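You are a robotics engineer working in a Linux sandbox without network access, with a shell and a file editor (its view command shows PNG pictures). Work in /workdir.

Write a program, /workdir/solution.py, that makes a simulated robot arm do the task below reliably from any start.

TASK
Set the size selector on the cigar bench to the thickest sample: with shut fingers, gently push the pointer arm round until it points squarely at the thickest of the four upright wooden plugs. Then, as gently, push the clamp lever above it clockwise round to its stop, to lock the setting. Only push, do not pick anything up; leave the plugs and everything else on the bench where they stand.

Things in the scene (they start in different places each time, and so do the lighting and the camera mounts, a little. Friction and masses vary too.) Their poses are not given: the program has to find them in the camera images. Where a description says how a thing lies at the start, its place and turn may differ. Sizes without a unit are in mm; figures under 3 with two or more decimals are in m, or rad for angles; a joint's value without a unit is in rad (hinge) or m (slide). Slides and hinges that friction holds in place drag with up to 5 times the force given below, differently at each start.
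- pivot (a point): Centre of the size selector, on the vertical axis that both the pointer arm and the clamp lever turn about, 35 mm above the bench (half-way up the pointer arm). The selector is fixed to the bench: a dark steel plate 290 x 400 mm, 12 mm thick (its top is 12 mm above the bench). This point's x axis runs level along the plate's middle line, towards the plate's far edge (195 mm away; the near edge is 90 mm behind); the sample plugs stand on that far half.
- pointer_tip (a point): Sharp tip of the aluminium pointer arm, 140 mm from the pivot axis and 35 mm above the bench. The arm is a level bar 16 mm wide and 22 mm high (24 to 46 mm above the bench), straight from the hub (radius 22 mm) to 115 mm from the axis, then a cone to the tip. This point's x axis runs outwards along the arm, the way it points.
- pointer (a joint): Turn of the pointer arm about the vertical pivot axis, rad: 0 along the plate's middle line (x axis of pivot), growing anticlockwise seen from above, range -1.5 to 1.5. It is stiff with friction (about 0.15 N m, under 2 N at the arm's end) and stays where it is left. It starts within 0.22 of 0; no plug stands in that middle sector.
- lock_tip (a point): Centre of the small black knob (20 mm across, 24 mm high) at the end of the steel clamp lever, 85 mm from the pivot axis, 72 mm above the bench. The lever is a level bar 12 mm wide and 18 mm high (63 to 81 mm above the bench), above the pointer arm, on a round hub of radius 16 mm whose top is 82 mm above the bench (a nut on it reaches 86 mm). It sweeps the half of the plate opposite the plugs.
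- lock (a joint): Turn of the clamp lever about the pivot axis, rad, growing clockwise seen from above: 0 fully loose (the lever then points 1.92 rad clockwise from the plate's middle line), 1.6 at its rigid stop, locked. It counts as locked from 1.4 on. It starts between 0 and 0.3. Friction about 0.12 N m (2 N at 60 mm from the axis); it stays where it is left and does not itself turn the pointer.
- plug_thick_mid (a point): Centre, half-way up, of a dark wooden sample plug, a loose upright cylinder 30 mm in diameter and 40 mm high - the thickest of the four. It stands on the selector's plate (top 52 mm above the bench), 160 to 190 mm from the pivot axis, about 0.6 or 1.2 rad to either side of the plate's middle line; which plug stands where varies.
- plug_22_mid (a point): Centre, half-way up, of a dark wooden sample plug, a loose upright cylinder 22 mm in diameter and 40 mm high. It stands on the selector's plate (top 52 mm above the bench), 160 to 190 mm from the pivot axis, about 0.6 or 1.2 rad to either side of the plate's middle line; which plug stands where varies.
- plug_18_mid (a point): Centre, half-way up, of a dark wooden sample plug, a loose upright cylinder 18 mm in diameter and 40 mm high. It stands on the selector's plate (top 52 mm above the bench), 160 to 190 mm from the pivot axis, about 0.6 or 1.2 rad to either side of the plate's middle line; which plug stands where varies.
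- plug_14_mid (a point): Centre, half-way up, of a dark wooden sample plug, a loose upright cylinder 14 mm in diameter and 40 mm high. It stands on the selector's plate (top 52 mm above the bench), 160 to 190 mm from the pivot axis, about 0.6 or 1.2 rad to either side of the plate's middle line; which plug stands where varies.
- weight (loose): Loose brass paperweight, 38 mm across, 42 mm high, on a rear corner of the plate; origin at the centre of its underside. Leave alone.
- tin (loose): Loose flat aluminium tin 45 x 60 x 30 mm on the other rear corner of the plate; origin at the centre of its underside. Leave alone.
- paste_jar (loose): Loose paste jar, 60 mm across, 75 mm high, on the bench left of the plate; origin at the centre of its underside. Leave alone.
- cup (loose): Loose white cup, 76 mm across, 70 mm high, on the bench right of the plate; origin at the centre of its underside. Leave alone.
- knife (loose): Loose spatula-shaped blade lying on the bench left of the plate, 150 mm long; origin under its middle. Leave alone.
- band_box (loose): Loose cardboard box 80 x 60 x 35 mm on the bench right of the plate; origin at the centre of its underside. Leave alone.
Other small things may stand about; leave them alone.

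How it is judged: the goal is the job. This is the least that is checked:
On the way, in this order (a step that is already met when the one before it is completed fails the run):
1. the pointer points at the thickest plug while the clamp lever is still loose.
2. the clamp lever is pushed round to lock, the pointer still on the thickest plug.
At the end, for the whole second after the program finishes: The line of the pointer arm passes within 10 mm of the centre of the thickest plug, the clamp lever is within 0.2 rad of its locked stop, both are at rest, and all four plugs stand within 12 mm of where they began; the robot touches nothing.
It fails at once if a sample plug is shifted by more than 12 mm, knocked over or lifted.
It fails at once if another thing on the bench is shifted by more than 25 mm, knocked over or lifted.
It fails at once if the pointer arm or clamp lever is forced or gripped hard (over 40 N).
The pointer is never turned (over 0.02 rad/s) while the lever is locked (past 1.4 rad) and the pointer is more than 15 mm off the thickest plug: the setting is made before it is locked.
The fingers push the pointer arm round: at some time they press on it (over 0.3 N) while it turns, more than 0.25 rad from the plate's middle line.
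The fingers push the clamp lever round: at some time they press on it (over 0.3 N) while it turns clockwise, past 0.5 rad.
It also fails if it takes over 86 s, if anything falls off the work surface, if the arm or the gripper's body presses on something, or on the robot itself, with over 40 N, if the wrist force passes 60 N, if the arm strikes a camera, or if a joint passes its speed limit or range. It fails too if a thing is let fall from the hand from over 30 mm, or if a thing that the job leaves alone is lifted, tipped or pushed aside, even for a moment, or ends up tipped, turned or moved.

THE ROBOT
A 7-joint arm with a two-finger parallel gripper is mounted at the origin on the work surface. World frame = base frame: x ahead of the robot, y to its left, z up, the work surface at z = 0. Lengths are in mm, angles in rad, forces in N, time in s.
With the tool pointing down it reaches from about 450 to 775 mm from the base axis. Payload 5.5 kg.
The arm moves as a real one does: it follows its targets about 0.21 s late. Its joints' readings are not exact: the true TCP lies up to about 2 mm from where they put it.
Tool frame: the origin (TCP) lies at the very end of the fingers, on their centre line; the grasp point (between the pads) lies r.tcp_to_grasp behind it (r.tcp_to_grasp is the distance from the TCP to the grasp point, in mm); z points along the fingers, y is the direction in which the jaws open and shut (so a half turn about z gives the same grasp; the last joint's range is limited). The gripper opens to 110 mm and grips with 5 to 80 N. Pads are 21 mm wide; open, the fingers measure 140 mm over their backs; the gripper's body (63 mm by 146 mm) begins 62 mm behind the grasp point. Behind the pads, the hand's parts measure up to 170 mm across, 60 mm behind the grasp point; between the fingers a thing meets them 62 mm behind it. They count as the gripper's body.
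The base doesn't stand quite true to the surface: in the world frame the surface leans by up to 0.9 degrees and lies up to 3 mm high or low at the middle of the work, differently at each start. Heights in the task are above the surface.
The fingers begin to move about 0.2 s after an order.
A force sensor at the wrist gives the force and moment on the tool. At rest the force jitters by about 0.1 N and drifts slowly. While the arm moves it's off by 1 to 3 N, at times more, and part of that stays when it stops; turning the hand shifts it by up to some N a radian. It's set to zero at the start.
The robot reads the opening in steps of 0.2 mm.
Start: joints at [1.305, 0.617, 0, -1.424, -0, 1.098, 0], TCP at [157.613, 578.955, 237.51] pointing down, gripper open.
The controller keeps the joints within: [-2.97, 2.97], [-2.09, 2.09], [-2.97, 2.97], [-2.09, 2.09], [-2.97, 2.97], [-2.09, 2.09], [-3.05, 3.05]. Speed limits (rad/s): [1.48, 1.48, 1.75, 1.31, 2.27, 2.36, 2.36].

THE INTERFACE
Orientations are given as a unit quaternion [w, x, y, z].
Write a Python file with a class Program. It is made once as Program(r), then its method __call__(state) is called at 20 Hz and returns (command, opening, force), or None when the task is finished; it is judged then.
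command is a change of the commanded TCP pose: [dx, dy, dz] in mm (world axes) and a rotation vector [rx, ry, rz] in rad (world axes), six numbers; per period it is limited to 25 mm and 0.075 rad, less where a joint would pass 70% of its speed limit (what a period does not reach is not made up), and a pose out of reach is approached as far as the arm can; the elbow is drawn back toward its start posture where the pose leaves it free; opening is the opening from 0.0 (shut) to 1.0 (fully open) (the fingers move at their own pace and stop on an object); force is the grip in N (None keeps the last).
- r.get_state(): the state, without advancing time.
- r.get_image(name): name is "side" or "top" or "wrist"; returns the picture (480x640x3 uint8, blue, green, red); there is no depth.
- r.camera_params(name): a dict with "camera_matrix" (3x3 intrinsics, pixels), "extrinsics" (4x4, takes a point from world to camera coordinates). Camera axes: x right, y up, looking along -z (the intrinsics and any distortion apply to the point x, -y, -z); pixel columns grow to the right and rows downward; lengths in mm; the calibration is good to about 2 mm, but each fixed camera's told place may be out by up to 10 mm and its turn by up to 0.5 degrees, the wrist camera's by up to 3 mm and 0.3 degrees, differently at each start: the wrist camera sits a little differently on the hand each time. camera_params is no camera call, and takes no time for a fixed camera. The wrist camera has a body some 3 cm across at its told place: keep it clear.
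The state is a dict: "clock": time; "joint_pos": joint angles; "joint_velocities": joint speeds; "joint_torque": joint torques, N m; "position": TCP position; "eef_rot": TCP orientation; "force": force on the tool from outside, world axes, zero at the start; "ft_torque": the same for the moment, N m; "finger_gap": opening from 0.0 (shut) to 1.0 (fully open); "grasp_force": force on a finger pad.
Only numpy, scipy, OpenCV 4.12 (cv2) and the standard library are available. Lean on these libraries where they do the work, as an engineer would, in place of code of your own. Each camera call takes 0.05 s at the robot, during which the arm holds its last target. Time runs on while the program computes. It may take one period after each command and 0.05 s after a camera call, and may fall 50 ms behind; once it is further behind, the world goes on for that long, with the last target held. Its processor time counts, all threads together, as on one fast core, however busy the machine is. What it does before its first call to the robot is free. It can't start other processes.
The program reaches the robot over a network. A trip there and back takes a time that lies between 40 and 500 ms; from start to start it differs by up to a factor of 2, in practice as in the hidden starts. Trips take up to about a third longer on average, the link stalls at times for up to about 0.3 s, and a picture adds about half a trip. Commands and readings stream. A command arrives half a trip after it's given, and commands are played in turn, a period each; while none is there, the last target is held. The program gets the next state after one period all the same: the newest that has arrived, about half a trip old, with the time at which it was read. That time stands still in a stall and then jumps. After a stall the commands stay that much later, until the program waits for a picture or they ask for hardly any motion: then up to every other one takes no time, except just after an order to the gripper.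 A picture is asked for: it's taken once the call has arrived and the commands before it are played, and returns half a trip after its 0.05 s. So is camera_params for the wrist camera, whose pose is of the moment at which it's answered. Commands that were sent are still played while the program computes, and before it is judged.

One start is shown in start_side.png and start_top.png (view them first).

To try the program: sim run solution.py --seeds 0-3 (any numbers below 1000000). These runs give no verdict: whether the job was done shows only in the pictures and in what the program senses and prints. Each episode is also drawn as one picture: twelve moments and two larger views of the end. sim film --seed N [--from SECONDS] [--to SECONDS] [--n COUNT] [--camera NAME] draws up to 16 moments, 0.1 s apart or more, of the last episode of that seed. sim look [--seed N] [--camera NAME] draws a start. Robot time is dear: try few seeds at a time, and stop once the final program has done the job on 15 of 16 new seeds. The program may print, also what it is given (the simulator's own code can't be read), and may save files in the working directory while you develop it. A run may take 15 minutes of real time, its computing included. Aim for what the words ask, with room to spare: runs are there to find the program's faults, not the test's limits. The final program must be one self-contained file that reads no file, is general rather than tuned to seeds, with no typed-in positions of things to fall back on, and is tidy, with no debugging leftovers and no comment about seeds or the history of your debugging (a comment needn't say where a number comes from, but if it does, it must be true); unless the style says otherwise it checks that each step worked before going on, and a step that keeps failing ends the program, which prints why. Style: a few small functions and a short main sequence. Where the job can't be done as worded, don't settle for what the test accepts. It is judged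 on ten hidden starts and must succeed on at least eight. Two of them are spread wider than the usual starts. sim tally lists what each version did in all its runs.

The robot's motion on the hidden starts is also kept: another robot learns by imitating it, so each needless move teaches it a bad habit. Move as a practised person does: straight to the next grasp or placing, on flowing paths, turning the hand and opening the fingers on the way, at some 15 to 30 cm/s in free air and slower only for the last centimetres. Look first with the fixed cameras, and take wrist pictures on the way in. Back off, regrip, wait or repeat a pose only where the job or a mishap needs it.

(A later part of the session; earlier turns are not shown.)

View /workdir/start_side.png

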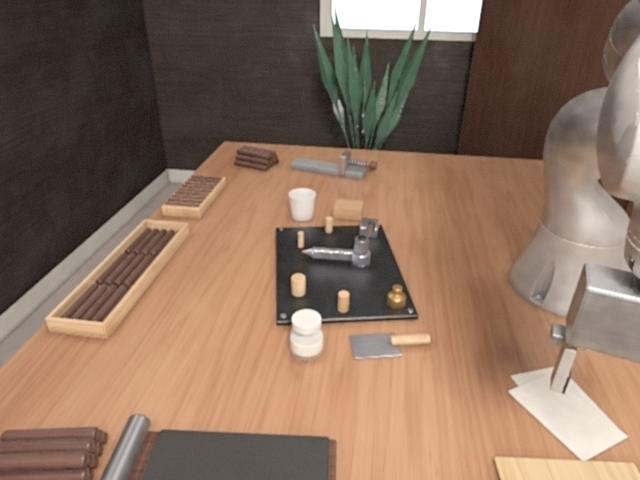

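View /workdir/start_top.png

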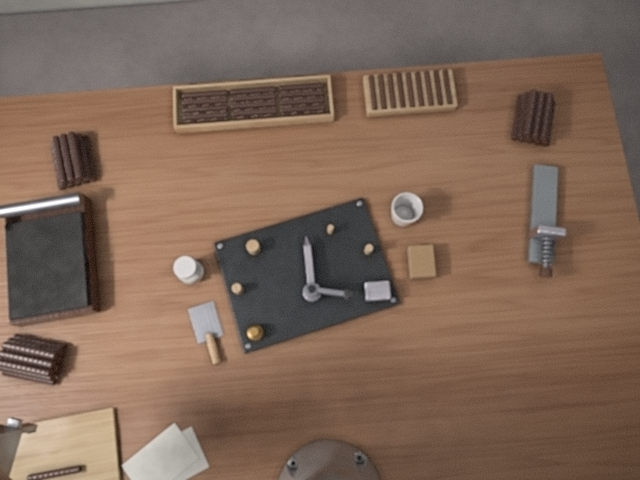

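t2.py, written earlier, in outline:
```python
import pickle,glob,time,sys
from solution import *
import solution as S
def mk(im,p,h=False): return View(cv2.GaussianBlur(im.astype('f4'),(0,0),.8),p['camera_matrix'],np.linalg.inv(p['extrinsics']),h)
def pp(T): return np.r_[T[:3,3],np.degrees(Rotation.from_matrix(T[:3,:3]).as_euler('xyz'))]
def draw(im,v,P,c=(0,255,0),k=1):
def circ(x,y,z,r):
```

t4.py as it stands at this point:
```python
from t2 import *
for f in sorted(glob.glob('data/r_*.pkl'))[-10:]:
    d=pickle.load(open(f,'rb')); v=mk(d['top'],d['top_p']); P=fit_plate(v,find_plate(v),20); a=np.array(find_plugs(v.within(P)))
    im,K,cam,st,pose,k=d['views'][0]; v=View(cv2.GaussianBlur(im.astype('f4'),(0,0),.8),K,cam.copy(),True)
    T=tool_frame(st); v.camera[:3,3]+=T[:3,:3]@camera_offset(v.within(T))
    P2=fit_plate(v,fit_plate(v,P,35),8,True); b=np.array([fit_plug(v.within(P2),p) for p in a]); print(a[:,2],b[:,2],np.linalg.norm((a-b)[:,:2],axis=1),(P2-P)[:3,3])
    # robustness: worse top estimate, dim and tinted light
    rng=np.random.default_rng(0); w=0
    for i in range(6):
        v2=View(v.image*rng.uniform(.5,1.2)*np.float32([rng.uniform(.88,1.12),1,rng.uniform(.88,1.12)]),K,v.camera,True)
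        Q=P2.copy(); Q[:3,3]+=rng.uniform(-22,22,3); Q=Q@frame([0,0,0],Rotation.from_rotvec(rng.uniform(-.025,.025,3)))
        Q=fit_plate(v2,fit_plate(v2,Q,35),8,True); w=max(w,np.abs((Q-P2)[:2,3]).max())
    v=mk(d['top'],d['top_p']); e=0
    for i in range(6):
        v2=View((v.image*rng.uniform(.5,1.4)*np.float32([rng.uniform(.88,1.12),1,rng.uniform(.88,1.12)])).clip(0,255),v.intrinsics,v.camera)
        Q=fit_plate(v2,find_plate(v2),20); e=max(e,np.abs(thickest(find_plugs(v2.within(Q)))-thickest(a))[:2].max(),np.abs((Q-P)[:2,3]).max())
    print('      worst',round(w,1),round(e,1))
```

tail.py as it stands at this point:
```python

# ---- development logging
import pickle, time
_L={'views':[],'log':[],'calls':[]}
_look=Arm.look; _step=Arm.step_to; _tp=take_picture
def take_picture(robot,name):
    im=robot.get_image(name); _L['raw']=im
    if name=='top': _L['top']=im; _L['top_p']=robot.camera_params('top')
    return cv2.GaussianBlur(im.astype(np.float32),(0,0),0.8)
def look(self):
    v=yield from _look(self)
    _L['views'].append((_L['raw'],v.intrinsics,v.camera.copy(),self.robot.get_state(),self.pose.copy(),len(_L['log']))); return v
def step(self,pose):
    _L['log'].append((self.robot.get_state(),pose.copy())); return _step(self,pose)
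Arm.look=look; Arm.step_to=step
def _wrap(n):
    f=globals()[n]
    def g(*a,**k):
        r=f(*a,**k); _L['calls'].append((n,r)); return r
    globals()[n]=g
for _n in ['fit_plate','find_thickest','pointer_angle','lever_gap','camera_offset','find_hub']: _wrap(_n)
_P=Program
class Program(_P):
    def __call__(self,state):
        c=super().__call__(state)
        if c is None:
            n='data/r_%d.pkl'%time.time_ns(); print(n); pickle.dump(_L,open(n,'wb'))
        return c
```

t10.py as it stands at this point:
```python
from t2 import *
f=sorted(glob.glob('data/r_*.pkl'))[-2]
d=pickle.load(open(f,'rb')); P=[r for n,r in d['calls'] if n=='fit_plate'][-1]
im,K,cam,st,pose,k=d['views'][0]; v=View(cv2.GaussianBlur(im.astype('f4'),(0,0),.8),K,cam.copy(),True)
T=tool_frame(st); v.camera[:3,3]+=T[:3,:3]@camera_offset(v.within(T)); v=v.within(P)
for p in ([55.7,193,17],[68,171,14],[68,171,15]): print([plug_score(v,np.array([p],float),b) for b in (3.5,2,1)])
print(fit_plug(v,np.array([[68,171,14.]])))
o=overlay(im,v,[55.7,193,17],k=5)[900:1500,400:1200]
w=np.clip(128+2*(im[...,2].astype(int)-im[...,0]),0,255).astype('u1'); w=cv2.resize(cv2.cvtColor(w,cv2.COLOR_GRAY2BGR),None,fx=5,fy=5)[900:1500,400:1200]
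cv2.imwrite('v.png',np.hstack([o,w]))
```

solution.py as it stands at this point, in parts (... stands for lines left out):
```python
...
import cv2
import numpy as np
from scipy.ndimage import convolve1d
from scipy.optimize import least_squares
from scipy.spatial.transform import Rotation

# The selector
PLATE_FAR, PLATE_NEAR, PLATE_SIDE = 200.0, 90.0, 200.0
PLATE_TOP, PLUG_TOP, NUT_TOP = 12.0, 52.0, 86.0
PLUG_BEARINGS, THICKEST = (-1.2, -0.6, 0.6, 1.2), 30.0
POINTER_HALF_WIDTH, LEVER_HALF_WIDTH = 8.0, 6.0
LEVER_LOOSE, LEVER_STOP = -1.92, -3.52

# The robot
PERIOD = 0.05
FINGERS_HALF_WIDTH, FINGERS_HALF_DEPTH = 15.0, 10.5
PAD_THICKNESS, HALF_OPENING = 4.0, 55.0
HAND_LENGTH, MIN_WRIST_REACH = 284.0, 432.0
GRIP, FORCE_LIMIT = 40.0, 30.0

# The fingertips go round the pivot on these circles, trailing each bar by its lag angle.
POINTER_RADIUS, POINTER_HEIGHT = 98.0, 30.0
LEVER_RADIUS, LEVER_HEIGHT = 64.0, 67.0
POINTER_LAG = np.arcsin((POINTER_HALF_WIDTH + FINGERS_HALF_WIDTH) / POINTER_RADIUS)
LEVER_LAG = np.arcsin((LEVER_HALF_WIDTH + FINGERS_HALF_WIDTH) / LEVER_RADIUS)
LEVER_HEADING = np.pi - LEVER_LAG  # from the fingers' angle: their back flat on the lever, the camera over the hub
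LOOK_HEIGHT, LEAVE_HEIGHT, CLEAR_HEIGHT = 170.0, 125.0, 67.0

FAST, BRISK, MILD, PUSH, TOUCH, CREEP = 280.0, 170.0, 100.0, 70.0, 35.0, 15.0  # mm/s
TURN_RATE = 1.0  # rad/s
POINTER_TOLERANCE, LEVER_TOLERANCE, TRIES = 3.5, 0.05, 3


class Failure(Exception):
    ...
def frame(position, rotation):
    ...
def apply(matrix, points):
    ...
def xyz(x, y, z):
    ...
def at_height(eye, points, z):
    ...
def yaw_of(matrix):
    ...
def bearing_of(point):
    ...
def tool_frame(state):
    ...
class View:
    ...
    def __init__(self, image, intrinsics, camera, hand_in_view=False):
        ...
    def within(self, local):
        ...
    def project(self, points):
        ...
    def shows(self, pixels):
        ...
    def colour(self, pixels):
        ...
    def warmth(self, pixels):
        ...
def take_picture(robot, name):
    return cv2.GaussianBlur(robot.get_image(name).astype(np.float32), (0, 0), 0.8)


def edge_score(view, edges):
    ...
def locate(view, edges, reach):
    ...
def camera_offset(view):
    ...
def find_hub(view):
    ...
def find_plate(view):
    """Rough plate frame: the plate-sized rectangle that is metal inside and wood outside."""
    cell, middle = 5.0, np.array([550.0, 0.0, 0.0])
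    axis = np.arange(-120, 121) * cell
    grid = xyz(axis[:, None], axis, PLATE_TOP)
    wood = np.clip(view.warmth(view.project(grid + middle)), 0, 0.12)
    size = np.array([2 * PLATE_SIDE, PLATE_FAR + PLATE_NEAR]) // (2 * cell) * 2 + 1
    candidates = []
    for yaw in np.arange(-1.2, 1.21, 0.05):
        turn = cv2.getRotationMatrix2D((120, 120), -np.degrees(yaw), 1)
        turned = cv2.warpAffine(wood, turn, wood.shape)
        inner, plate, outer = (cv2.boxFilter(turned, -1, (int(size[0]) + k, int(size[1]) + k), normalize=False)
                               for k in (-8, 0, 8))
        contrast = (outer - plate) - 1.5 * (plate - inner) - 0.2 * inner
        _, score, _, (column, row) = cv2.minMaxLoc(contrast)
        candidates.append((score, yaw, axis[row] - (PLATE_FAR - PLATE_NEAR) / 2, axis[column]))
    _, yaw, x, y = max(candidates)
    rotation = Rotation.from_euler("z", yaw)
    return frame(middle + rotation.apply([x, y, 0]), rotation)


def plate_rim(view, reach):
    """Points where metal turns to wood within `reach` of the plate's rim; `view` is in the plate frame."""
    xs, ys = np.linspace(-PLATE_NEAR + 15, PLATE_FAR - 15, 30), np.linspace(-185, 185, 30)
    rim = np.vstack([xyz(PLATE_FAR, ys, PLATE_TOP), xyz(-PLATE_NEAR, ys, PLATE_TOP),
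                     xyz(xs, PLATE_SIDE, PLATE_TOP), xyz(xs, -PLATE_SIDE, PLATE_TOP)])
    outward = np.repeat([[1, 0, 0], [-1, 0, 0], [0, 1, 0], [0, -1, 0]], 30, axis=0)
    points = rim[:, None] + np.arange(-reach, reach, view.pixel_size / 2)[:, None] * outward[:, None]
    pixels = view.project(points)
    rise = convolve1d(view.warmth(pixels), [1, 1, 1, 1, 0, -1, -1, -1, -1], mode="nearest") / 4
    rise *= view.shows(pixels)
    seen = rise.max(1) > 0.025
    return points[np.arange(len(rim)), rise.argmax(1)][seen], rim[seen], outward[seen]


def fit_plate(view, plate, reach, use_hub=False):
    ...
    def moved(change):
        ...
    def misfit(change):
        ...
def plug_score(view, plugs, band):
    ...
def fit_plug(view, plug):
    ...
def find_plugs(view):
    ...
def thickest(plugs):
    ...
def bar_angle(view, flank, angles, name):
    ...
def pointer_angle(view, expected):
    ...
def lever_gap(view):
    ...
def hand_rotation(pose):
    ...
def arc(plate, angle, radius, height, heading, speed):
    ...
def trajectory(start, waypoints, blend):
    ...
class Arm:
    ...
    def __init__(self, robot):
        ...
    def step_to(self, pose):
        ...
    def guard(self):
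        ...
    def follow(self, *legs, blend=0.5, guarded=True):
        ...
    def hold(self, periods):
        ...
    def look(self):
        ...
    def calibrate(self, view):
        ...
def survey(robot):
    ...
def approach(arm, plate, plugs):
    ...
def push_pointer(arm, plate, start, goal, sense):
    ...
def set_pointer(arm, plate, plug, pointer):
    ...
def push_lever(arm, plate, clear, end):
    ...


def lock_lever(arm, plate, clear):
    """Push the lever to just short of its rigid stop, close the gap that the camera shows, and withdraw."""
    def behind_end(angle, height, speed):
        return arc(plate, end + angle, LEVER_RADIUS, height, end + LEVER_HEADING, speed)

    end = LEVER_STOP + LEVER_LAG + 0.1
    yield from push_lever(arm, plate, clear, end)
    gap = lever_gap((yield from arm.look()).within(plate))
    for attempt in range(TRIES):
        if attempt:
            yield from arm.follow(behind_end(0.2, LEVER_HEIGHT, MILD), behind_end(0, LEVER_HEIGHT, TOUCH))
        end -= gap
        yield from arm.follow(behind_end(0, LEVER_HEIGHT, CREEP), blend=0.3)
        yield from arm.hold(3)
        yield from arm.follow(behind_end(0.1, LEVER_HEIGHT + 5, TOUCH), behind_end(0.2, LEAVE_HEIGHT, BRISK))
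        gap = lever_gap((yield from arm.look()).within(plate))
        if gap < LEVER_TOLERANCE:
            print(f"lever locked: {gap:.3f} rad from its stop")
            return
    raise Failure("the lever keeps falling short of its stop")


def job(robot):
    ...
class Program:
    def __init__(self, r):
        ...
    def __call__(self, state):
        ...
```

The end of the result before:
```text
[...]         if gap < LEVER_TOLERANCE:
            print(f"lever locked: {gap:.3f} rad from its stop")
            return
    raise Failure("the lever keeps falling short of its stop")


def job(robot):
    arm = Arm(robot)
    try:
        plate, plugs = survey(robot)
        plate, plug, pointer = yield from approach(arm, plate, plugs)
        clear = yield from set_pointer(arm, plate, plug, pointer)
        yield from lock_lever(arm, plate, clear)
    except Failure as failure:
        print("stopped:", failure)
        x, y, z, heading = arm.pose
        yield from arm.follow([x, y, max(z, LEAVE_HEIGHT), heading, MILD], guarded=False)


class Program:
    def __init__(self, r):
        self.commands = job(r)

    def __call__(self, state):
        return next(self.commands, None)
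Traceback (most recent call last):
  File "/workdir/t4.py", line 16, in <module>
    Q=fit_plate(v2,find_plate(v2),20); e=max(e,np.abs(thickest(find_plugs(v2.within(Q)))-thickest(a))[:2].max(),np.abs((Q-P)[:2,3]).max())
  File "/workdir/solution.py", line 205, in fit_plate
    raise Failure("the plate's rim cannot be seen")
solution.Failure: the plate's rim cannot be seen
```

```bash
cd /workdir; python3 - <<'E'
s=open('solution.py').read()
s=s.replace('''    return cv2.GaussianBlur(robot.get_image(name).astype(np.float32), (0, 0), 0.8)
''','''    """A lightly smoothed picture at a standard exposure."""
    image = cv2.GaussianBlur(robot.get_image(name).astype(np.float32), (0, 0), 0.8)
    return image * np.float32(120 / image.mean())
''')
s=s.replace("rise.max(1) > 0.025","rise.max(1) > 0.018")
s=s.replace("PLATE_SIDE = 200.0, 90.0, 200.0","PLATE_SIDE = 200.0, 90.0, 200.0  # from the pivot to the edges of the 290 x 400 plate")
s=s.replace('''        if attempt:
''','''        if gap > 0.25:
            raise Failure("the lever did not follow the fingers")
        if attempt:
''')
s=s.replace("        end -= gap\n","        end -= min(gap, LAST_PUSH_LIMIT)\n").replace("LEVER_LAG + 0.1\n","LEVER_LAG + LAST_PUSH\n")
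s=s.replace("LOOK_HEIGHT, LEAVE_HEIGHT,","LAST_PUSH, LAST_PUSH_LIMIT = 0.1, 0.135  # lever angle left for the measured push onto the stop\nLOOK_HEIGHT, LEAVE_HEIGHT,")
s=s.replace("LEVER_HEADING = np.pi - LEVER_LAG  # from the fingers' angle: their back flat on the lever, the camera over the hub","LEVER_HEADING = np.pi - LEVER_LAG  # added to the fingers' angle, it lays their back flat on the lever")
open('solution.py','w').write(s)
t=open('t4.py').read()
t=t.replace("for f in sorted","def N(i): return (i*(120/i.mean())).astype('f4')\nfor f in sorted",1).replace("v2=View(v.image*rng.uniform(.5,1.2)*np.float32([rng.uniform(.88,1.12),1,rng.uniform(.88,1.12)]),","v2=View(N(v.image*np.float32([rng.uniform(.88,1.12),1,rng.uniform(.88,1.12)])),").replace("v2=View((v.image","v2=View(N((v.image").replace(".clip(0,255),",".clip(0,255)),")
t+='''
    es=S.edge_score; out=[]
    def spy(v,e):
        s=es(v,e)
        if e.shape[1]==6: out.append(s.max()/np.median(s))
        return s
    S.edge_score=spy
    pa=[r for n,r in d['calls'] if n=='pointer_angle']
    for i,(im,K,cam,st,pose,k) in enumerate(d['views']):
        w=View(N(cv2.GaussianBlur(im.astype('f4'),(0,0),.8)),K,cam,True).within(P2)
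        pointer_angle(w,pa[i]) if i<2 else lever_gap(w)
    S.edge_score=es; print('      ratios',np.array(out))
'''
open('t4.py','w').write(t)
E
python3 t4.py
```

```text
[13.1 28.4 19.5 16.1] [12.3  29.   20.35 16.8 ] [1.04 0.6  1.68 1.23] [-0.31  8.29 -5.25]
      worst 0.2 6.2
      ratios [5.32 4.86 5.16 7.28]
[16.8  20.45 28.15 12.85] [16.8  21.05 28.75 12.15] [1.21 2.19 3.77 3.05] [-2.33  2.84 11.13]
      worst 0.2 2.1
      ratios [6.08 6.1  5.56 6.41]
[21.5  29.25 14.4  16.4 ] [20.8  29.15 12.85 16.4 ] [1.2  1.05 2.02 2.73] [-1.72  4.29  9.08]
      worst 0.1 4.5
      ratios [5.45 4.68 4.72 6.13]
[27.8  12.85 20.   15.1 ] [27.45 12.6  21.55 16.05] [1.27 2.02 4.67 3.04] [ 3.18 -0.87 21.6 ]
      worst 0.2 5.9
      ratios [5.77 4.19 5.87 6.29]
[15.95 20.   10.95 26.75] [16.65 21.2  12.85 30.1 ] [4.75 4.64 4.95 3.54] [-3.51  0.6  18.4 ]
      worst 0.1 3.3
      ratios [6.59 4.8  3.79 5.64]
[12.5 18.9 28.3 14.3] [12.4  21.15 28.3  16.45] [1.25 2.35 2.51 1.35] [-0.41  7.29  0.5 ]
      worst 0.2 0.6
      ratios [7.16 4.82 5.68 8.29]
[14.3  19.5  28.15 15.6 ] [12.4  21.05 28.15 16.45] [1.43 2.55 2.12 2.04] [-2.32  5.48 14.57]
Traceback (most recent call last):
  File "/workdir/t4.py", line 17, in <module>
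    Q=fit_plate(v2,find_plate(v2),20); e=max(e,np.abs(thickest(find_plugs(v2.within(Q)))-thickest(a))[:2].max(),np.abs((Q-P)[:2,3]).max())
  File "/workdir/solution.py", line 208, in fit_plate
    raise Failure("the plate's rim cannot be seen")
solution.Failure: the plate's rim cannot be seen
```

```bash
cd /workdir; cat > t11.py <<'E'
from t2 import *
def N(i): return (i*(120/i.mean())).astype('f4')
rows=[]
for j,f in enumerate(sorted(glob.glob('data/g_*.pkl'))):
    d=pickle.load(open(f,'rb')); v=mk(d['top'],d['top_p']); P=find_plate(View(N(v.image),v.intrinsics,v.camera)); o=[]
    for tint in ([1,1,1],[1.12,1,.88],[1.06,1,.94],[.94,1,1.06],[.88,1,1.12],[.8,1,1.2]):
        v2=View(N(v.image*np.float32(tint)),v.intrinsics,v.camera); Q=find_plate(v2)
        o.append((int(np.abs(Q-P)[:2,3].max()),len(plate_rim(v2.within(P),20)[0])))
    w=View(N(v.image),v.intrinsics,v.camera).within(P)
    print(j,o,w.warmth(w.project(np.array([[[150,0,12],[-60,50,12],[230,0,0],[-120,0,0.]]]))).round(3)*100)
E
python3 t11.py
```

```text
0 [(0, 120), (0, 120), (0, 120), (0, 120), (662, 120), (583, 120)] [[-1.5 -1.6 11.4 11.9]]
1 [(0, 120), (0, 120), (0, 120), (0, 120), (984, 120), (703, 120)] [[-0.4 -1.1 12.9 13.1]]
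2 [(0, 120), (0, 120), (0, 120), (0, 120), (792, 120), (821, 120)] [[-0.9 -1.  11.3 10.7]]
3 [(0, 117), (4, 118), (0, 117), (0, 117), (591, 117), (1022, 117)] [[-0.7 -0.8 10.2 11. ]]
4 [(0, 120), (0, 120), (0, 120), (0, 120), (945, 120), (744, 120)] [[-1.1 -1.3 12.9 13. ]]
5 [(0, 120), (0, 117), (0, 119), (0, 120), (774, 120), (917, 120)] [[-0.8 -0.8 11.3 11.1]]
6 [(0, 120), (0, 120), (0, 120), (988, 120), (988, 120), (702, 120)] [[ 1.   1.1 13.4 13.3]]
7 [(0, 120), (0, 120), (0, 120), (0, 120), (679, 120), (679, 120)] [[-0.7 -0.6 12.7 11.8]]
8 [(0, 120), (0, 120), (0, 120), (0, 120), (822, 120), (868, 120)] [[-1.  -1.3 11.  11.2]]
9 [(0, 120), (0, 120), (0, 120), (1, 120), (821, 120), (825, 120)] [[-1.1 -1.1 11.4 11.4]]
10 [(0, 118), (0, 118), (0, 118), (955, 118), (955, 118), (876, 119)] [[-0.3  0.1 11.9 12.1]]
11 [(0, 120), (0, 120), (0, 120), (0, 120), (889, 120), (809, 120)] [[-0.7 -0.7 12.9 13.2]]
```

```bash
cd /workdir; python3 - <<'E'
s=open('solution.py').read()
a=s.index('    wood = np.clip'); b=s.index('        _, score, _')
s=s[:a]+'''    warmth = view.warmth(view.project(grid + middle))
    metal = np.clip(np.percentile(warmth, 60) - warmth, 0, 0.12)
    width, depth = (int(length / cell / 2) * 2 + 1 for length in (2 * PLATE_SIDE, PLATE_FAR + PLATE_NEAR))
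    candidates = []
    for yaw in np.arange(-1.2, 1.21, 0.05):
        turned = cv2.warpAffine(metal, cv2.getRotationMatrix2D((120, 120), -np.degrees(yaw), 1), metal.shape)
        plate, surround = (cv2.boxFilter(turned, -1, (width + k, depth + k), normalize=False) for k in (0, 10))
        contrast = plate / (width * depth) - (surround - plate) / ((width + 10) * (depth + 10) - width * depth)
'''+s[b:]
open('solution.py','w').write(s)
E
python3 t11.py; python3 t4.py | grep -v ratios
```

```text
0 [(0, 120), (0, 120), (0, 120), (0, 120), (0, 120), (0, 120)] [[-1.5 -1.6 11.4 11.9]]
1 [(0, 120), (0, 120), (0, 120), (0, 120), (4, 120), (4, 120)] [[-0.8 -1.1 12.9 13. ]]
2 [(0, 120), (0, 120), (0, 120), (0, 120), (0, 120), (0, 120)] [[-0.9 -1.  11.3 10.7]]
3 [(0, 117), (0, 118), (0, 117), (0, 117), (0, 117), (3, 117)] [[-0.7 -0.8 10.2 11. ]]
4 [(0, 120), (0, 120), (0, 120), (0, 120), (0, 120), (0, 120)] [[-1.1 -1.3 12.9 13. ]]
5 [(0, 120), (0, 117), (0, 119), (0, 120), (0, 120), (0, 120)] [[-0.8 -0.8 11.3 11.1]]
6 [(0, 120), (0, 120), (0, 120), (0, 120), (0, 120), (0, 120)] [[ 1.   1.1 13.4 13.3]]
7 [(0, 120), (0, 120), (0, 120), (0, 120), (0, 120), (0, 120)] [[-0.7 -0.6 12.7 11.8]]
8 [(0, 120), (0, 120), (0, 120), (0, 120), (0, 120), (0, 120)] [[-1.  -1.3 11.  11.2]]
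9 [(0, 120), (0, 120), (0, 120), (0, 120), (6, 120), (5, 120)] [[-1.1 -1.1 11.4 11.4]]
10 [(0, 118), (2, 118), (0, 118), (0, 118), (0, 118), (0, 119)] [[-0.3  0.1 11.9 12.1]]
11 [(0, 120), (0, 120), (0, 120), (0, 120), (0, 120), (0, 120)] [[-0.7 -0.7 12.9 13.2]]
[13.1 28.4 19.5 16.1] [12.3  29.   20.35 16.8 ] [1.04 0.6  1.68 1.23] [-0.31  8.29 -5.25]
      worst 0.2 6.2
[16.8  20.45 28.15 12.85] [16.8  21.05 28.75 12.15] [1.21 2.19 3.77 3.05] [-2.33  2.84 11.13]
      worst 0.2 2.1
[20.9  29.   13.55 17.  ] [20.65 28.9  12.85 16.55] [1.04 1.11 2.02 2.73] [-1.67  4.3   9.09]
      worst 0.1 5.0
[27.8  12.85 20.   15.1 ] [27.45 12.6  21.55 16.05] [1.27 2.02 4.67 3.04] [ 3.18 -0.87 21.6 ]
      worst 0.2 5.9
[15.95 20.   10.95 26.75] [16.65 21.2  12.85 30.1 ] [4.75 4.64 4.95 3.54] [-3.51  0.6  18.4 ]
      worst 0.1 3.3
[12.5 18.9 28.3 14.3] [12.4  21.15 28.3  16.45] [1.25 2.35 2.51 1.35] [-0.41  7.29  0.5 ]
      worst 0.2 0.6
[14.3  19.5  28.15 15.6 ] [12.4  21.05 28.15 16.45] [1.43 2.55 2.12 2.04] [-2.32  5.48 14.57]
      worst 0.1 3.1
[28.4  19.6  11.65 15.5 ] [28.65 21.05 12.6  17.4 ] [2.08 3.16 4.07 2.51] [-8.6  -4.18  5.67]
      worst 0.3 4.6
[16.65 28.5  19.6  11.9 ] [16.25 28.75 21.15 12.5 ] [1.38 0.89 2.82 1.66] [ 3.69 -1.98 14.1 ]
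      worst 0.1 0.7
[20.6  16.2  27.55 11.9 ] [20.85 17.05 28.5  12.5 ] [1.93 1.21 3.69 2.67] [10.96  0.32 10.37]
      worst 0.1 194.0
```

```bash
cd /workdir; sim run solution.py --seeds 100-107
```

```text
seed 100: ran (17.02 s, 0.05 s of it while the program computed)
  peaks (forces smoothed over 0.04 s; joint_speed as a share of its limit): {'wrist_N': 14.72, 'joint_speed': 0.43}
  printed:
    pointer set: 1.7 mm off the centre of the thickest plug
    lever locked: 0.022 rad from its stop
seed 101: ran (17.67 s, 0.05 s of it while the program computed)
  peaks (forces smoothed over 0.04 s; joint_speed as a share of its limit): {'wrist_N': 7.0, 'joint_speed': 0.38}
  printed:
    pointer set: 2.3 mm off the centre of the thickest plug
    lever locked: -0.002 rad from its stop
seed 102: ran (15.41 s, 0.05 s of it while the program computed)
  peaks (forces smoothed over 0.04 s; joint_speed as a share of its limit): {'wrist_N': 24.71, 'joint_speed': 0.41}
  printed:
    pointer set: 0.9 mm off the centre of the thickest plug
    lever locked: 0.018 rad from its stop
seed 103: ran (16.92 s, 0.06 s of it while the program computed)
  peaks (forces smoothed over 0.04 s; joint_speed as a share of its limit): {'wrist_N': 13.92, 'joint_speed': 0.46}
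  printed:
    pointer set: 1.9 mm off the centre of the thickest plug
    lever locked: -0.008 rad from its stop
seed 104: ran (15.9 s, 0.05 s of it while the program computed)
  peaks (forces smoothed over 0.04 s; joint_speed as a share of its limit): {'wrist_N': 20.63, 'joint_speed': 0.41}
  printed:
    pointer set: 2.0 mm off the centre of the thickest plug
    lever locked: 0.022 rad from its stop
seed 105: ran (17.44 s, 0.05 s of it while the program computed)
  peaks (forces smoothed over 0.04 s; joint_speed as a share of its limit): {'wrist_N': 13.93, 'joint_speed': 0.4}
  printed:
    pointer set: 1.2 mm off the centre of the thickest plug
    lever locked: 0.018 rad from its stop
seed 106: ran (16.25 s, 0.05 s of it while the program computed)
  peaks (forces smoothed over 0.04 s; joint_speed as a share of its limit): {'wrist_N': 26.02, 'joint_speed': 0.38}
  printed:
    pointer set: 1.5 mm off the centre of the thickest plug
    lever locked: -0.010 rad from its stop
seed 107: ran (17.38 s, 0.05 s of it while the program computed)
  peaks (forces smoothed over 0.04 s; joint_speed as a share of its limit): {'wrist_N': 14.37, 'joint_speed': 0.39}
  printed:
    pointer set: 0.1 mm off the centre of the thickest plug
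    lever locked: -0.000 rad from its stop
seed 100 drawn, picture: /workdir/pics/film_42_100.png
seed 101 drawn, picture: /workdir/pics/film_42_101.png
seed 102 drawn, picture: /workdir/pics/film_42_102.png
seed 103 drawn, picture: /workdir/pics/film_42_103.png
seed 104 drawn, picture: /workdir/pics/film_42_104.png
seed 105 drawn, picture: /workdir/pics/film_42_105.png
seed 106 drawn, picture: /workdir/pics/film_42_106.png
seed 107 drawn, picture: /workdir/pics/film_42_107.png
8 run
```

```bash
cd /workdir; cat > ends.py <<'E'
import cv2,sys,numpy as np
r=[cv2.resize(cv2.imread(f)[675:],None,fx=.8,fy=.8,interpolation=cv2.INTER_AREA) for f in sys.argv[1:]]
cv2.imwrite('v.png',np.vstack([np.hstack(r[i:i+2]) for i in range(0,len(r),2)]))
E
python3 ends.py pics/film_42_10*.png
```

View /workdir/v.png

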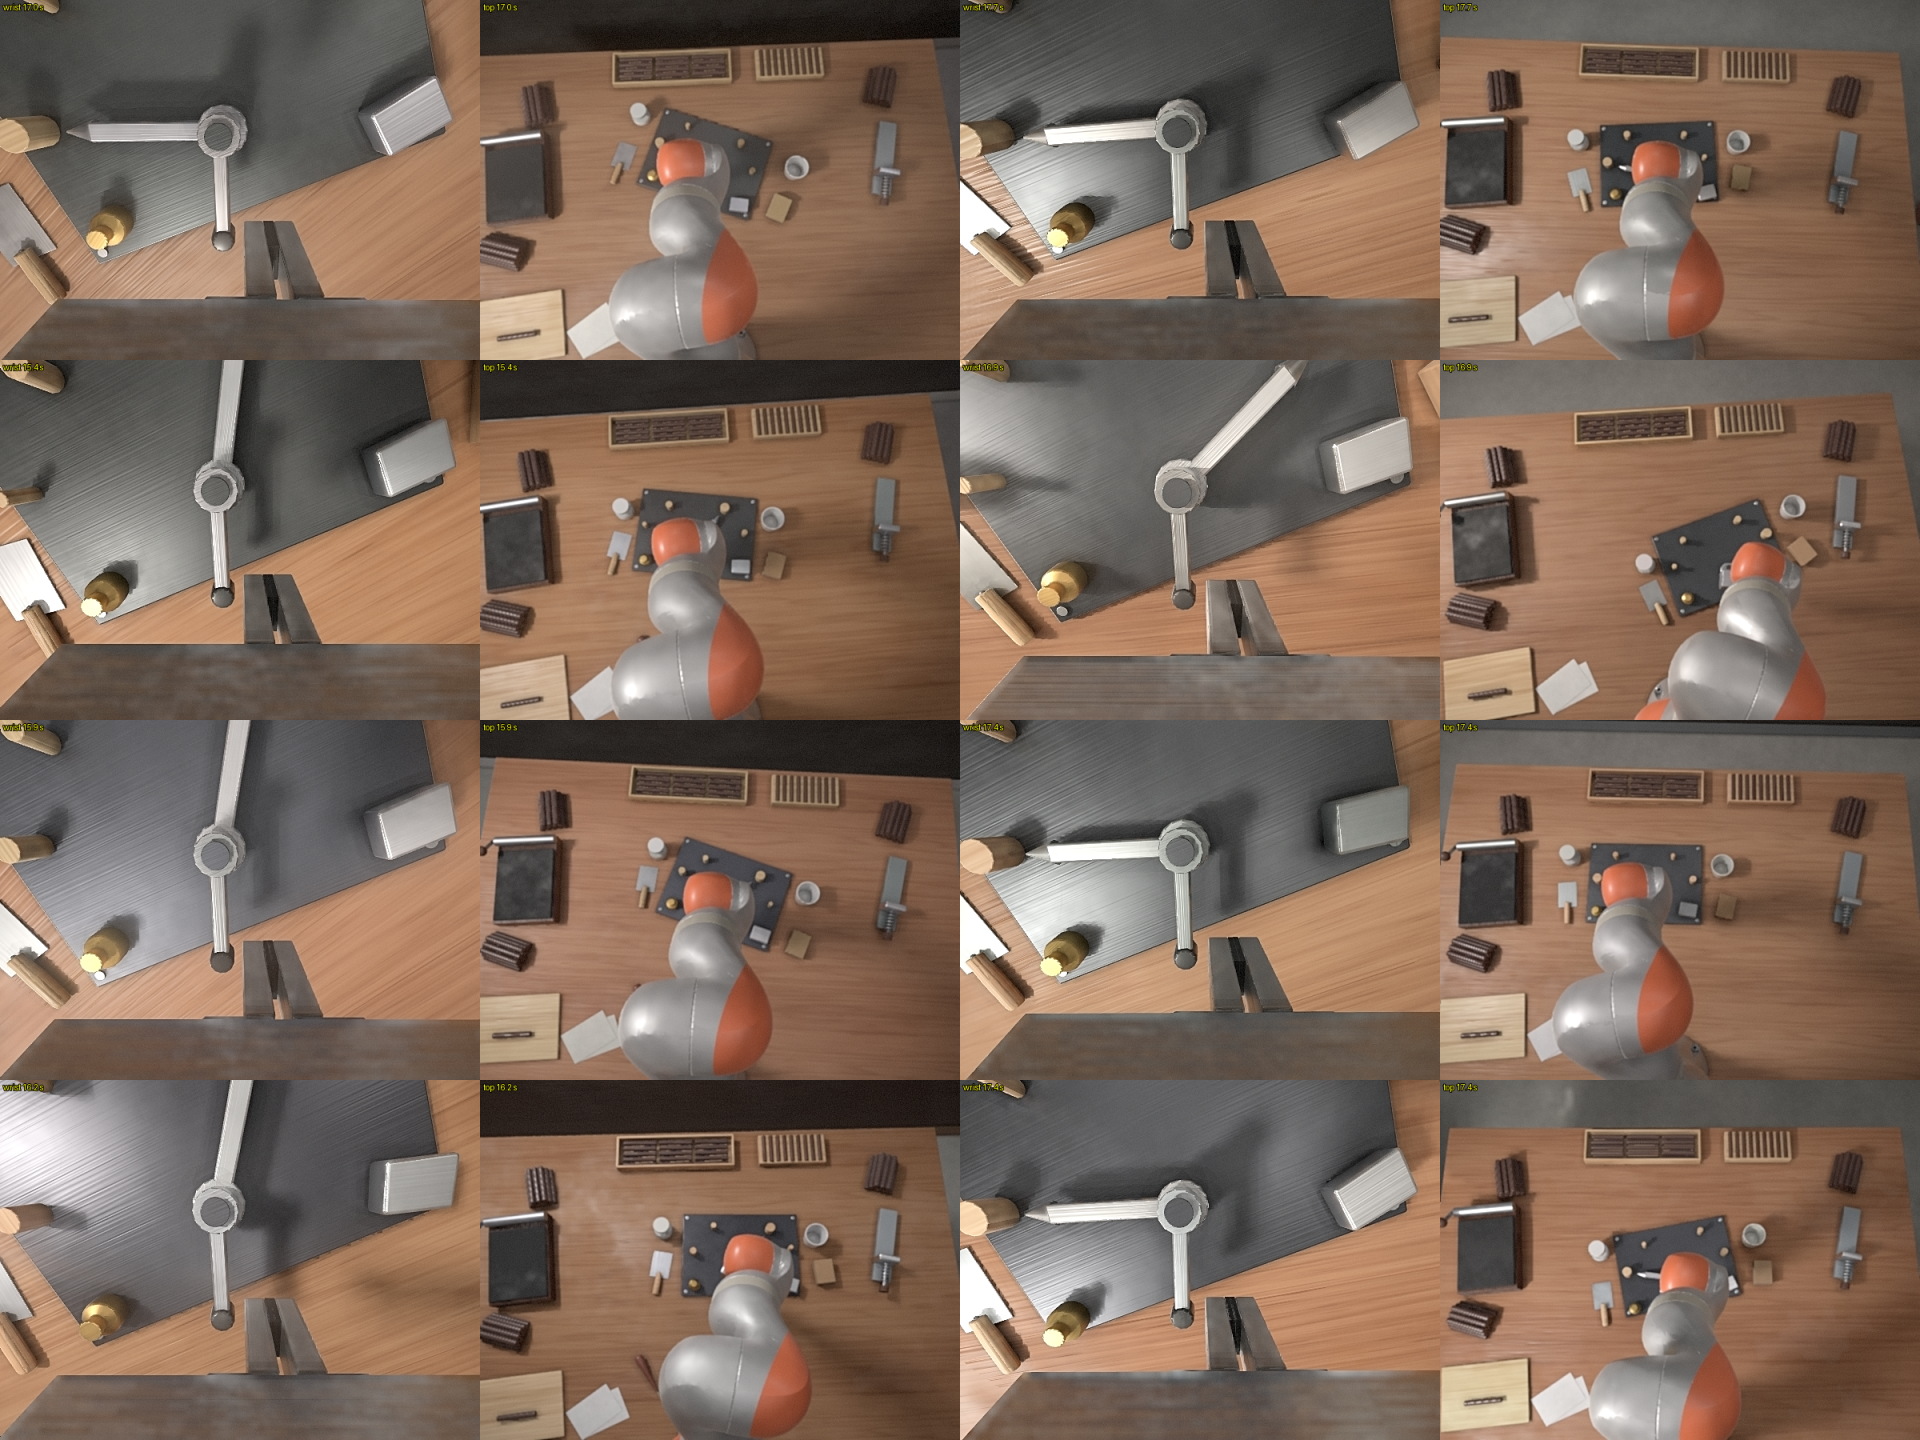

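```bash
cd /workdir; python3 - <<'E'
t=open('tail.py').read()
t=t.replace("    return cv2.GaussianBlur(im.astype(np.float32),(0,0),0.8)","    im=cv2.GaussianBlur(im.astype(np.float32),(0,0),0.8); return im*np.float32(120/im.mean())").replace("'find_thickest'","'thickest'")
open('tail.py','w').write(t)
E
cat solution.py tail.py > dev.py; sim run dev.py --seeds 102,104,106 | grep -v drawn
cat > t12.py <<'E'
from t2 import *
def N(i): return (i*(120/i.mean())).astype('f4')
D=[];strips=[]
for f in sorted(glob.glob('data/r_*.pkl'))[-9:]:
    d=pickle.load(open(f,'rb')); C=lambda k:[r for n,r in d['calls'] if n==k]; P=C('fit_plate')[-1]; lg=C('lever_gap')
    F0=d['views'][0][3]['force'];k=d['views'][2][-1]; F=np.array([np.linalg.norm(s['force']-F0) for s,_ in d['log'][k:k+36]])
    ex=F.max()-F[:6].mean(); true=min(lg[0],.135)-ex/13/60 if ex>1.8 else np.nan
    vs=[]
    for im,K,cam,st,pose,k in d['views'][2:4]:
        v=View(N(cv2.GaussianBlur(im.astype('f4'),(0,0),.8)),K,cam,True).within(P); vs.append(v.within(frame(find_hub(v),Rotation.identity())))
    D.append((vs,true,lg)); print('%.3f %.3f extra %.1f true %.3f'%(lg[0],lg[1],ex,true))
    row=[]
    for v,g in zip(vs,((true if ex>1.8 else lg[0]),0)):
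        X,Y=np.meshgrid(np.arange(-18,100,.15),np.arange(-14,14,.15)); W=Rotation.from_euler('z',LEVER_STOP+g).apply(xyz(X,Y,80).reshape(-1,3)).reshape(*X.shape,3)
        o=v.colour(v.project(W)).clip(0,255).astype('u1')
        for y in(-6,0,6): o[int((y+14)/.15),::6]=(0,0,255)
        row.append(o)
    strips.append(np.hstack(row))
cv2.imwrite('v.png',np.vstack(strips))
pickle.dump(D,open('D.pkl','wb'))
E
python3 t12.py
```

View /workdir/v.png

```text
seed 102: ran (15.41 s, 0.11 s of it while the program computed)
  peaks (forces smoothed over 0.04 s; joint_speed as a share of its limit): {'wrist_N': 21.46, 'joint_speed': 0.41}
  printed:
    pointer set: 1.0 mm off the centre of the thickest plug
    lever locked: 0.020 rad from its stop
    data/r_1799214290772677886.pkl
seed 104: ran (15.9 s, 0.05 s of it while the program computed)
  peaks (forces smoothed over 0.04 s; joint_speed as a share of its limit): {'wrist_N': 20.63, 'joint_speed': 0.41}
  printed:
    pointer set: 2.0 mm off the centre of the thickest plug
    lever locked: 0.022 rad from its stop
    data/r_1799214290375816132.pkl
seed 106: ran (16.25 s, 0.05 s of it while the program computed)
  peaks (forces smoothed over 0.04 s; joint_speed as a share of its limit): {'wrist_N': 26.02, 'joint_speed': 0.38}
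  printed:
    pointer set: 1.5 mm off the centre of the thickest plug
    lever locked: -0.010 rad from its stop
    data/r_1799214290249455841.pkl
3 run
0.084 0.006 extra 0.4 true nan
0.102 -0.010 extra 2.9 true 0.098
0.120 -0.004 extra 11.6 true 0.105
0.106 0.006 extra 1.1 true nan
0.112 -0.004 extra 5.4 true 0.105
0.100 -0.000 extra 0.2 true nan
0.132 -0.010 extra 22.2 true 0.104
0.126 0.022 extra 10.1 true 0.113
0.144 0.020 extra 11.7 true 0.120
```

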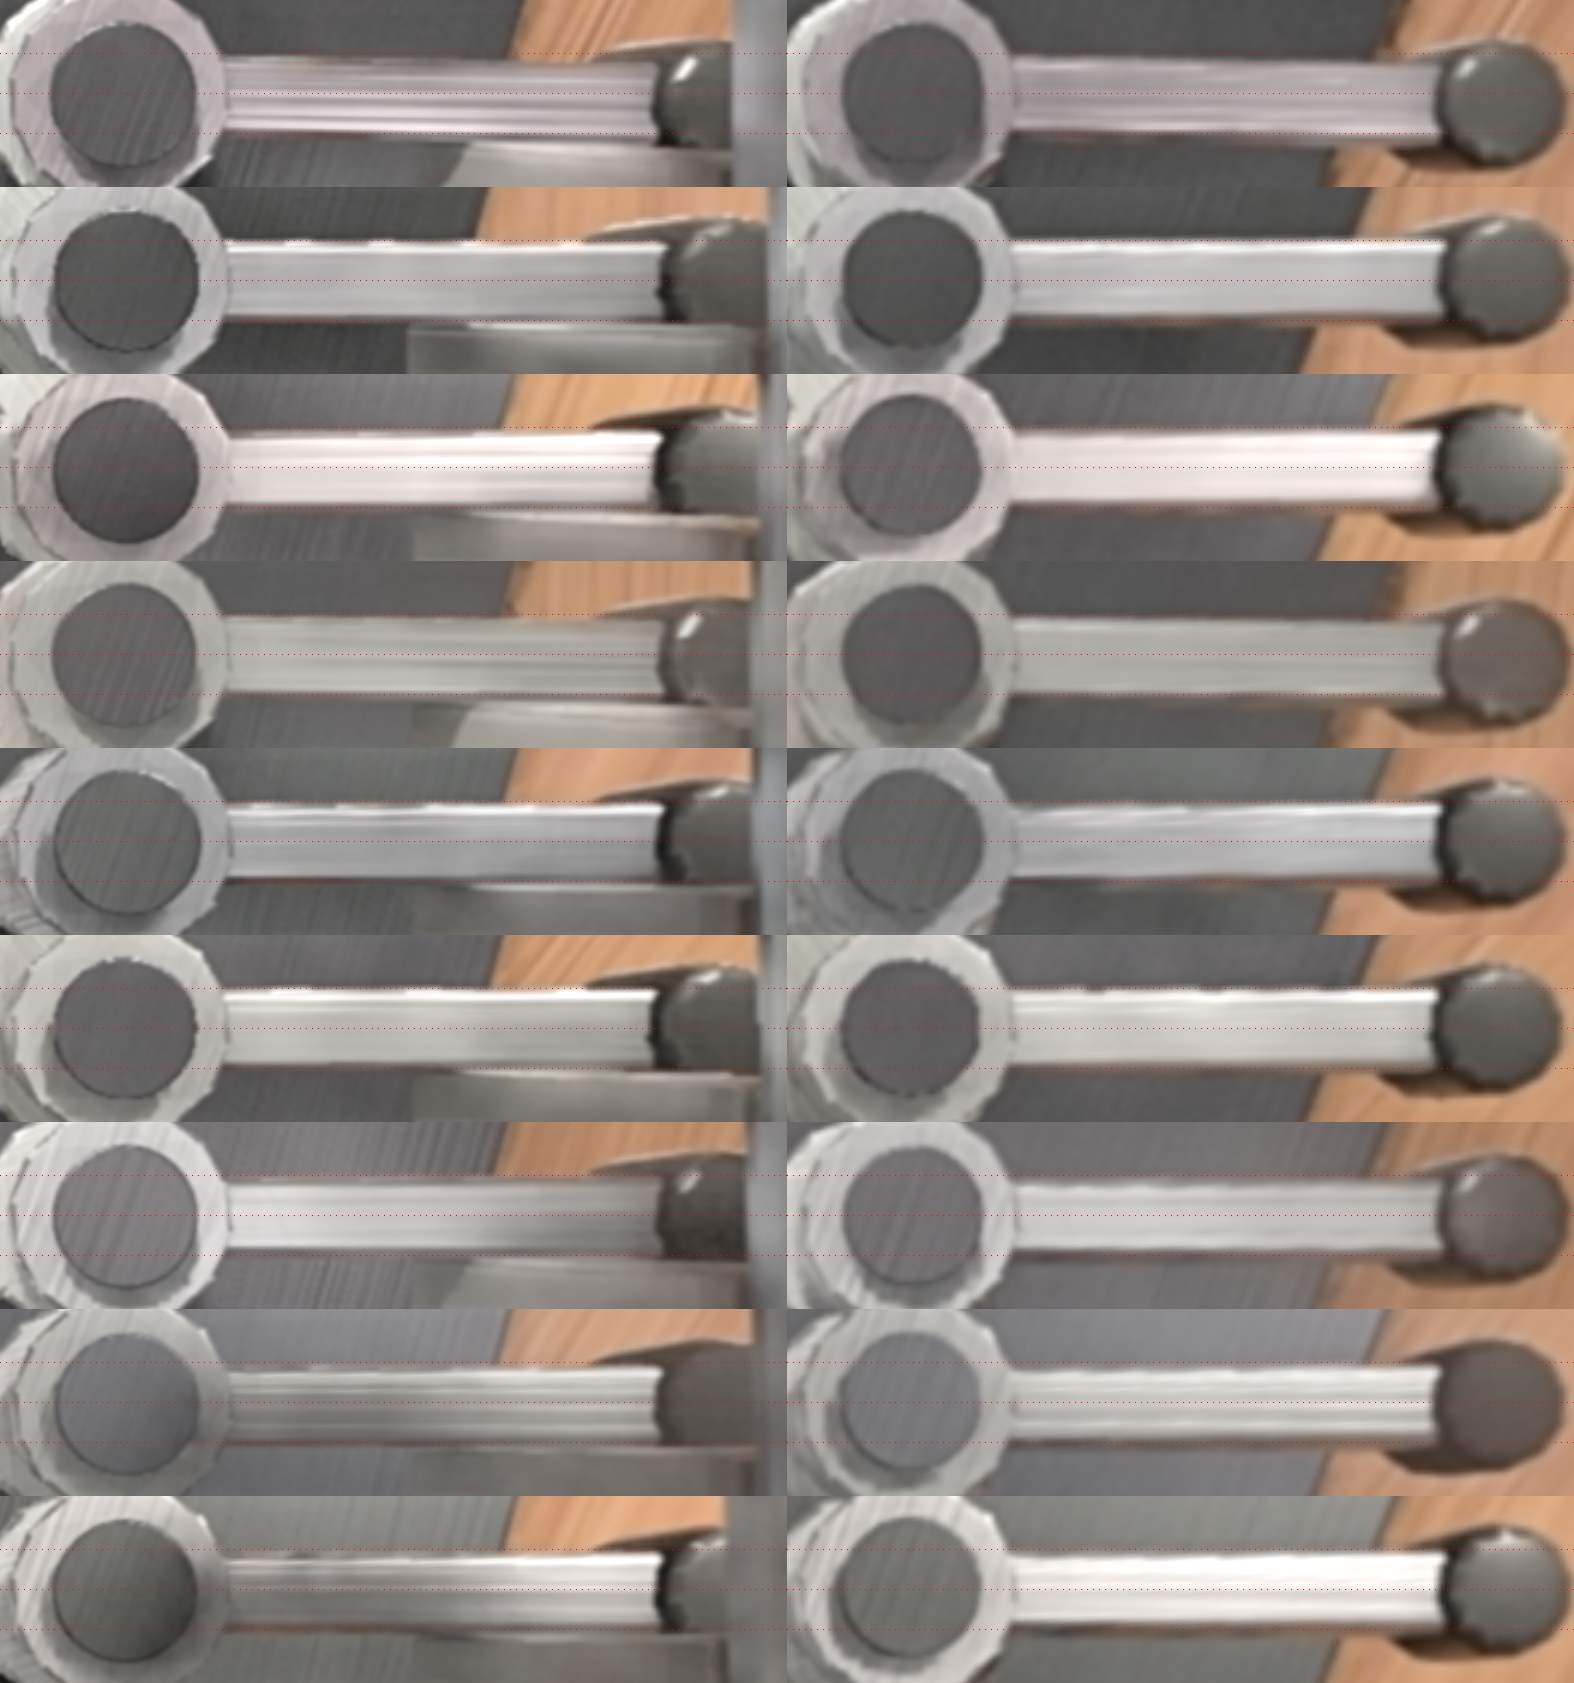

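```bash
cd /workdir; cat > t13.py <<'E'
from t2 import *
D=pickle.load(open('D.pkl','rb'))
np.set_printoptions(precision=0)
print('pushed',np.array([d[2][0] for d in D])*1000,'true',np.array([d[1] for d in D])*1000)
for ws in ([6],[5.5],[5.2],[5],[4.7],[4.8,5.6],[4.6,5.2,5.8]):
    fl=[[(r,w,81),(r+14,w,81)] for r in (28,42,56) for w in ws]
    g=np.array([[bar_angle(v,fl,np.arange(LEVER_STOP-.1,LEVER_LOOSE,.002),'')-LEVER_STOP for v in d[0]] for d in D])*1000
    t=np.array([d[1] if d[1]==d[1] else d[2][0] for d in D])*1000
    print(ws,'err',g[:,0]-t,'final',g[:,1])
E
python3 t13.py
```

```text
pushed [ 84. 102. 120. 106. 112. 100. 132. 126. 144.] true [ nan  98. 105.  nan 105.  nan 104. 113. 120.]
[6] err [-2.  4. 11. 12.  7.  2. 28. 25. 24.] final [  6.  -6.  -2.  10.   8.   2. -18.  24.  20.]
[5.5] err [  6.  -6.  -3.   2.  -3. -10. -14.  17.  16.] final [10. -8. -4.  8. -2. -6. -4. -0. -2.]
[5.2] err [ 12.  -4.   1.   6.  -3. -10. -12.   5.   4.] final [ 12. -10.  -2.  10.  -2.  -8.  -0.   2.  -2.]
[5] err [18. -2.  5. 12. -1. -8.  2.  7.  4.] final [ 12. -10.  -2.  10.  -2. -10.   4.  -0.  -2.]
[4.7] err [20. 10.  5. 18. 17.  6.  0.  3.  2.] final [ 14.  10.  -2.  12.  -4. -10.   6.  -2.  -4.]
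[4.8, 5.6] err [ 12.  -4.   7.   6.  -3. -10.  -2.   1.   0.] final [ 12. -10.  -2.  10.  -4.  -8.  -0.  -0.  -2.]
[4.6, 5.2, 5.8] err [ 16.   4.   5.   2.   3. -10.   0.   7.   4.] final [ 12. -12.  -2.  10.  -4.  -8.   2.  -2.  -2.]
```

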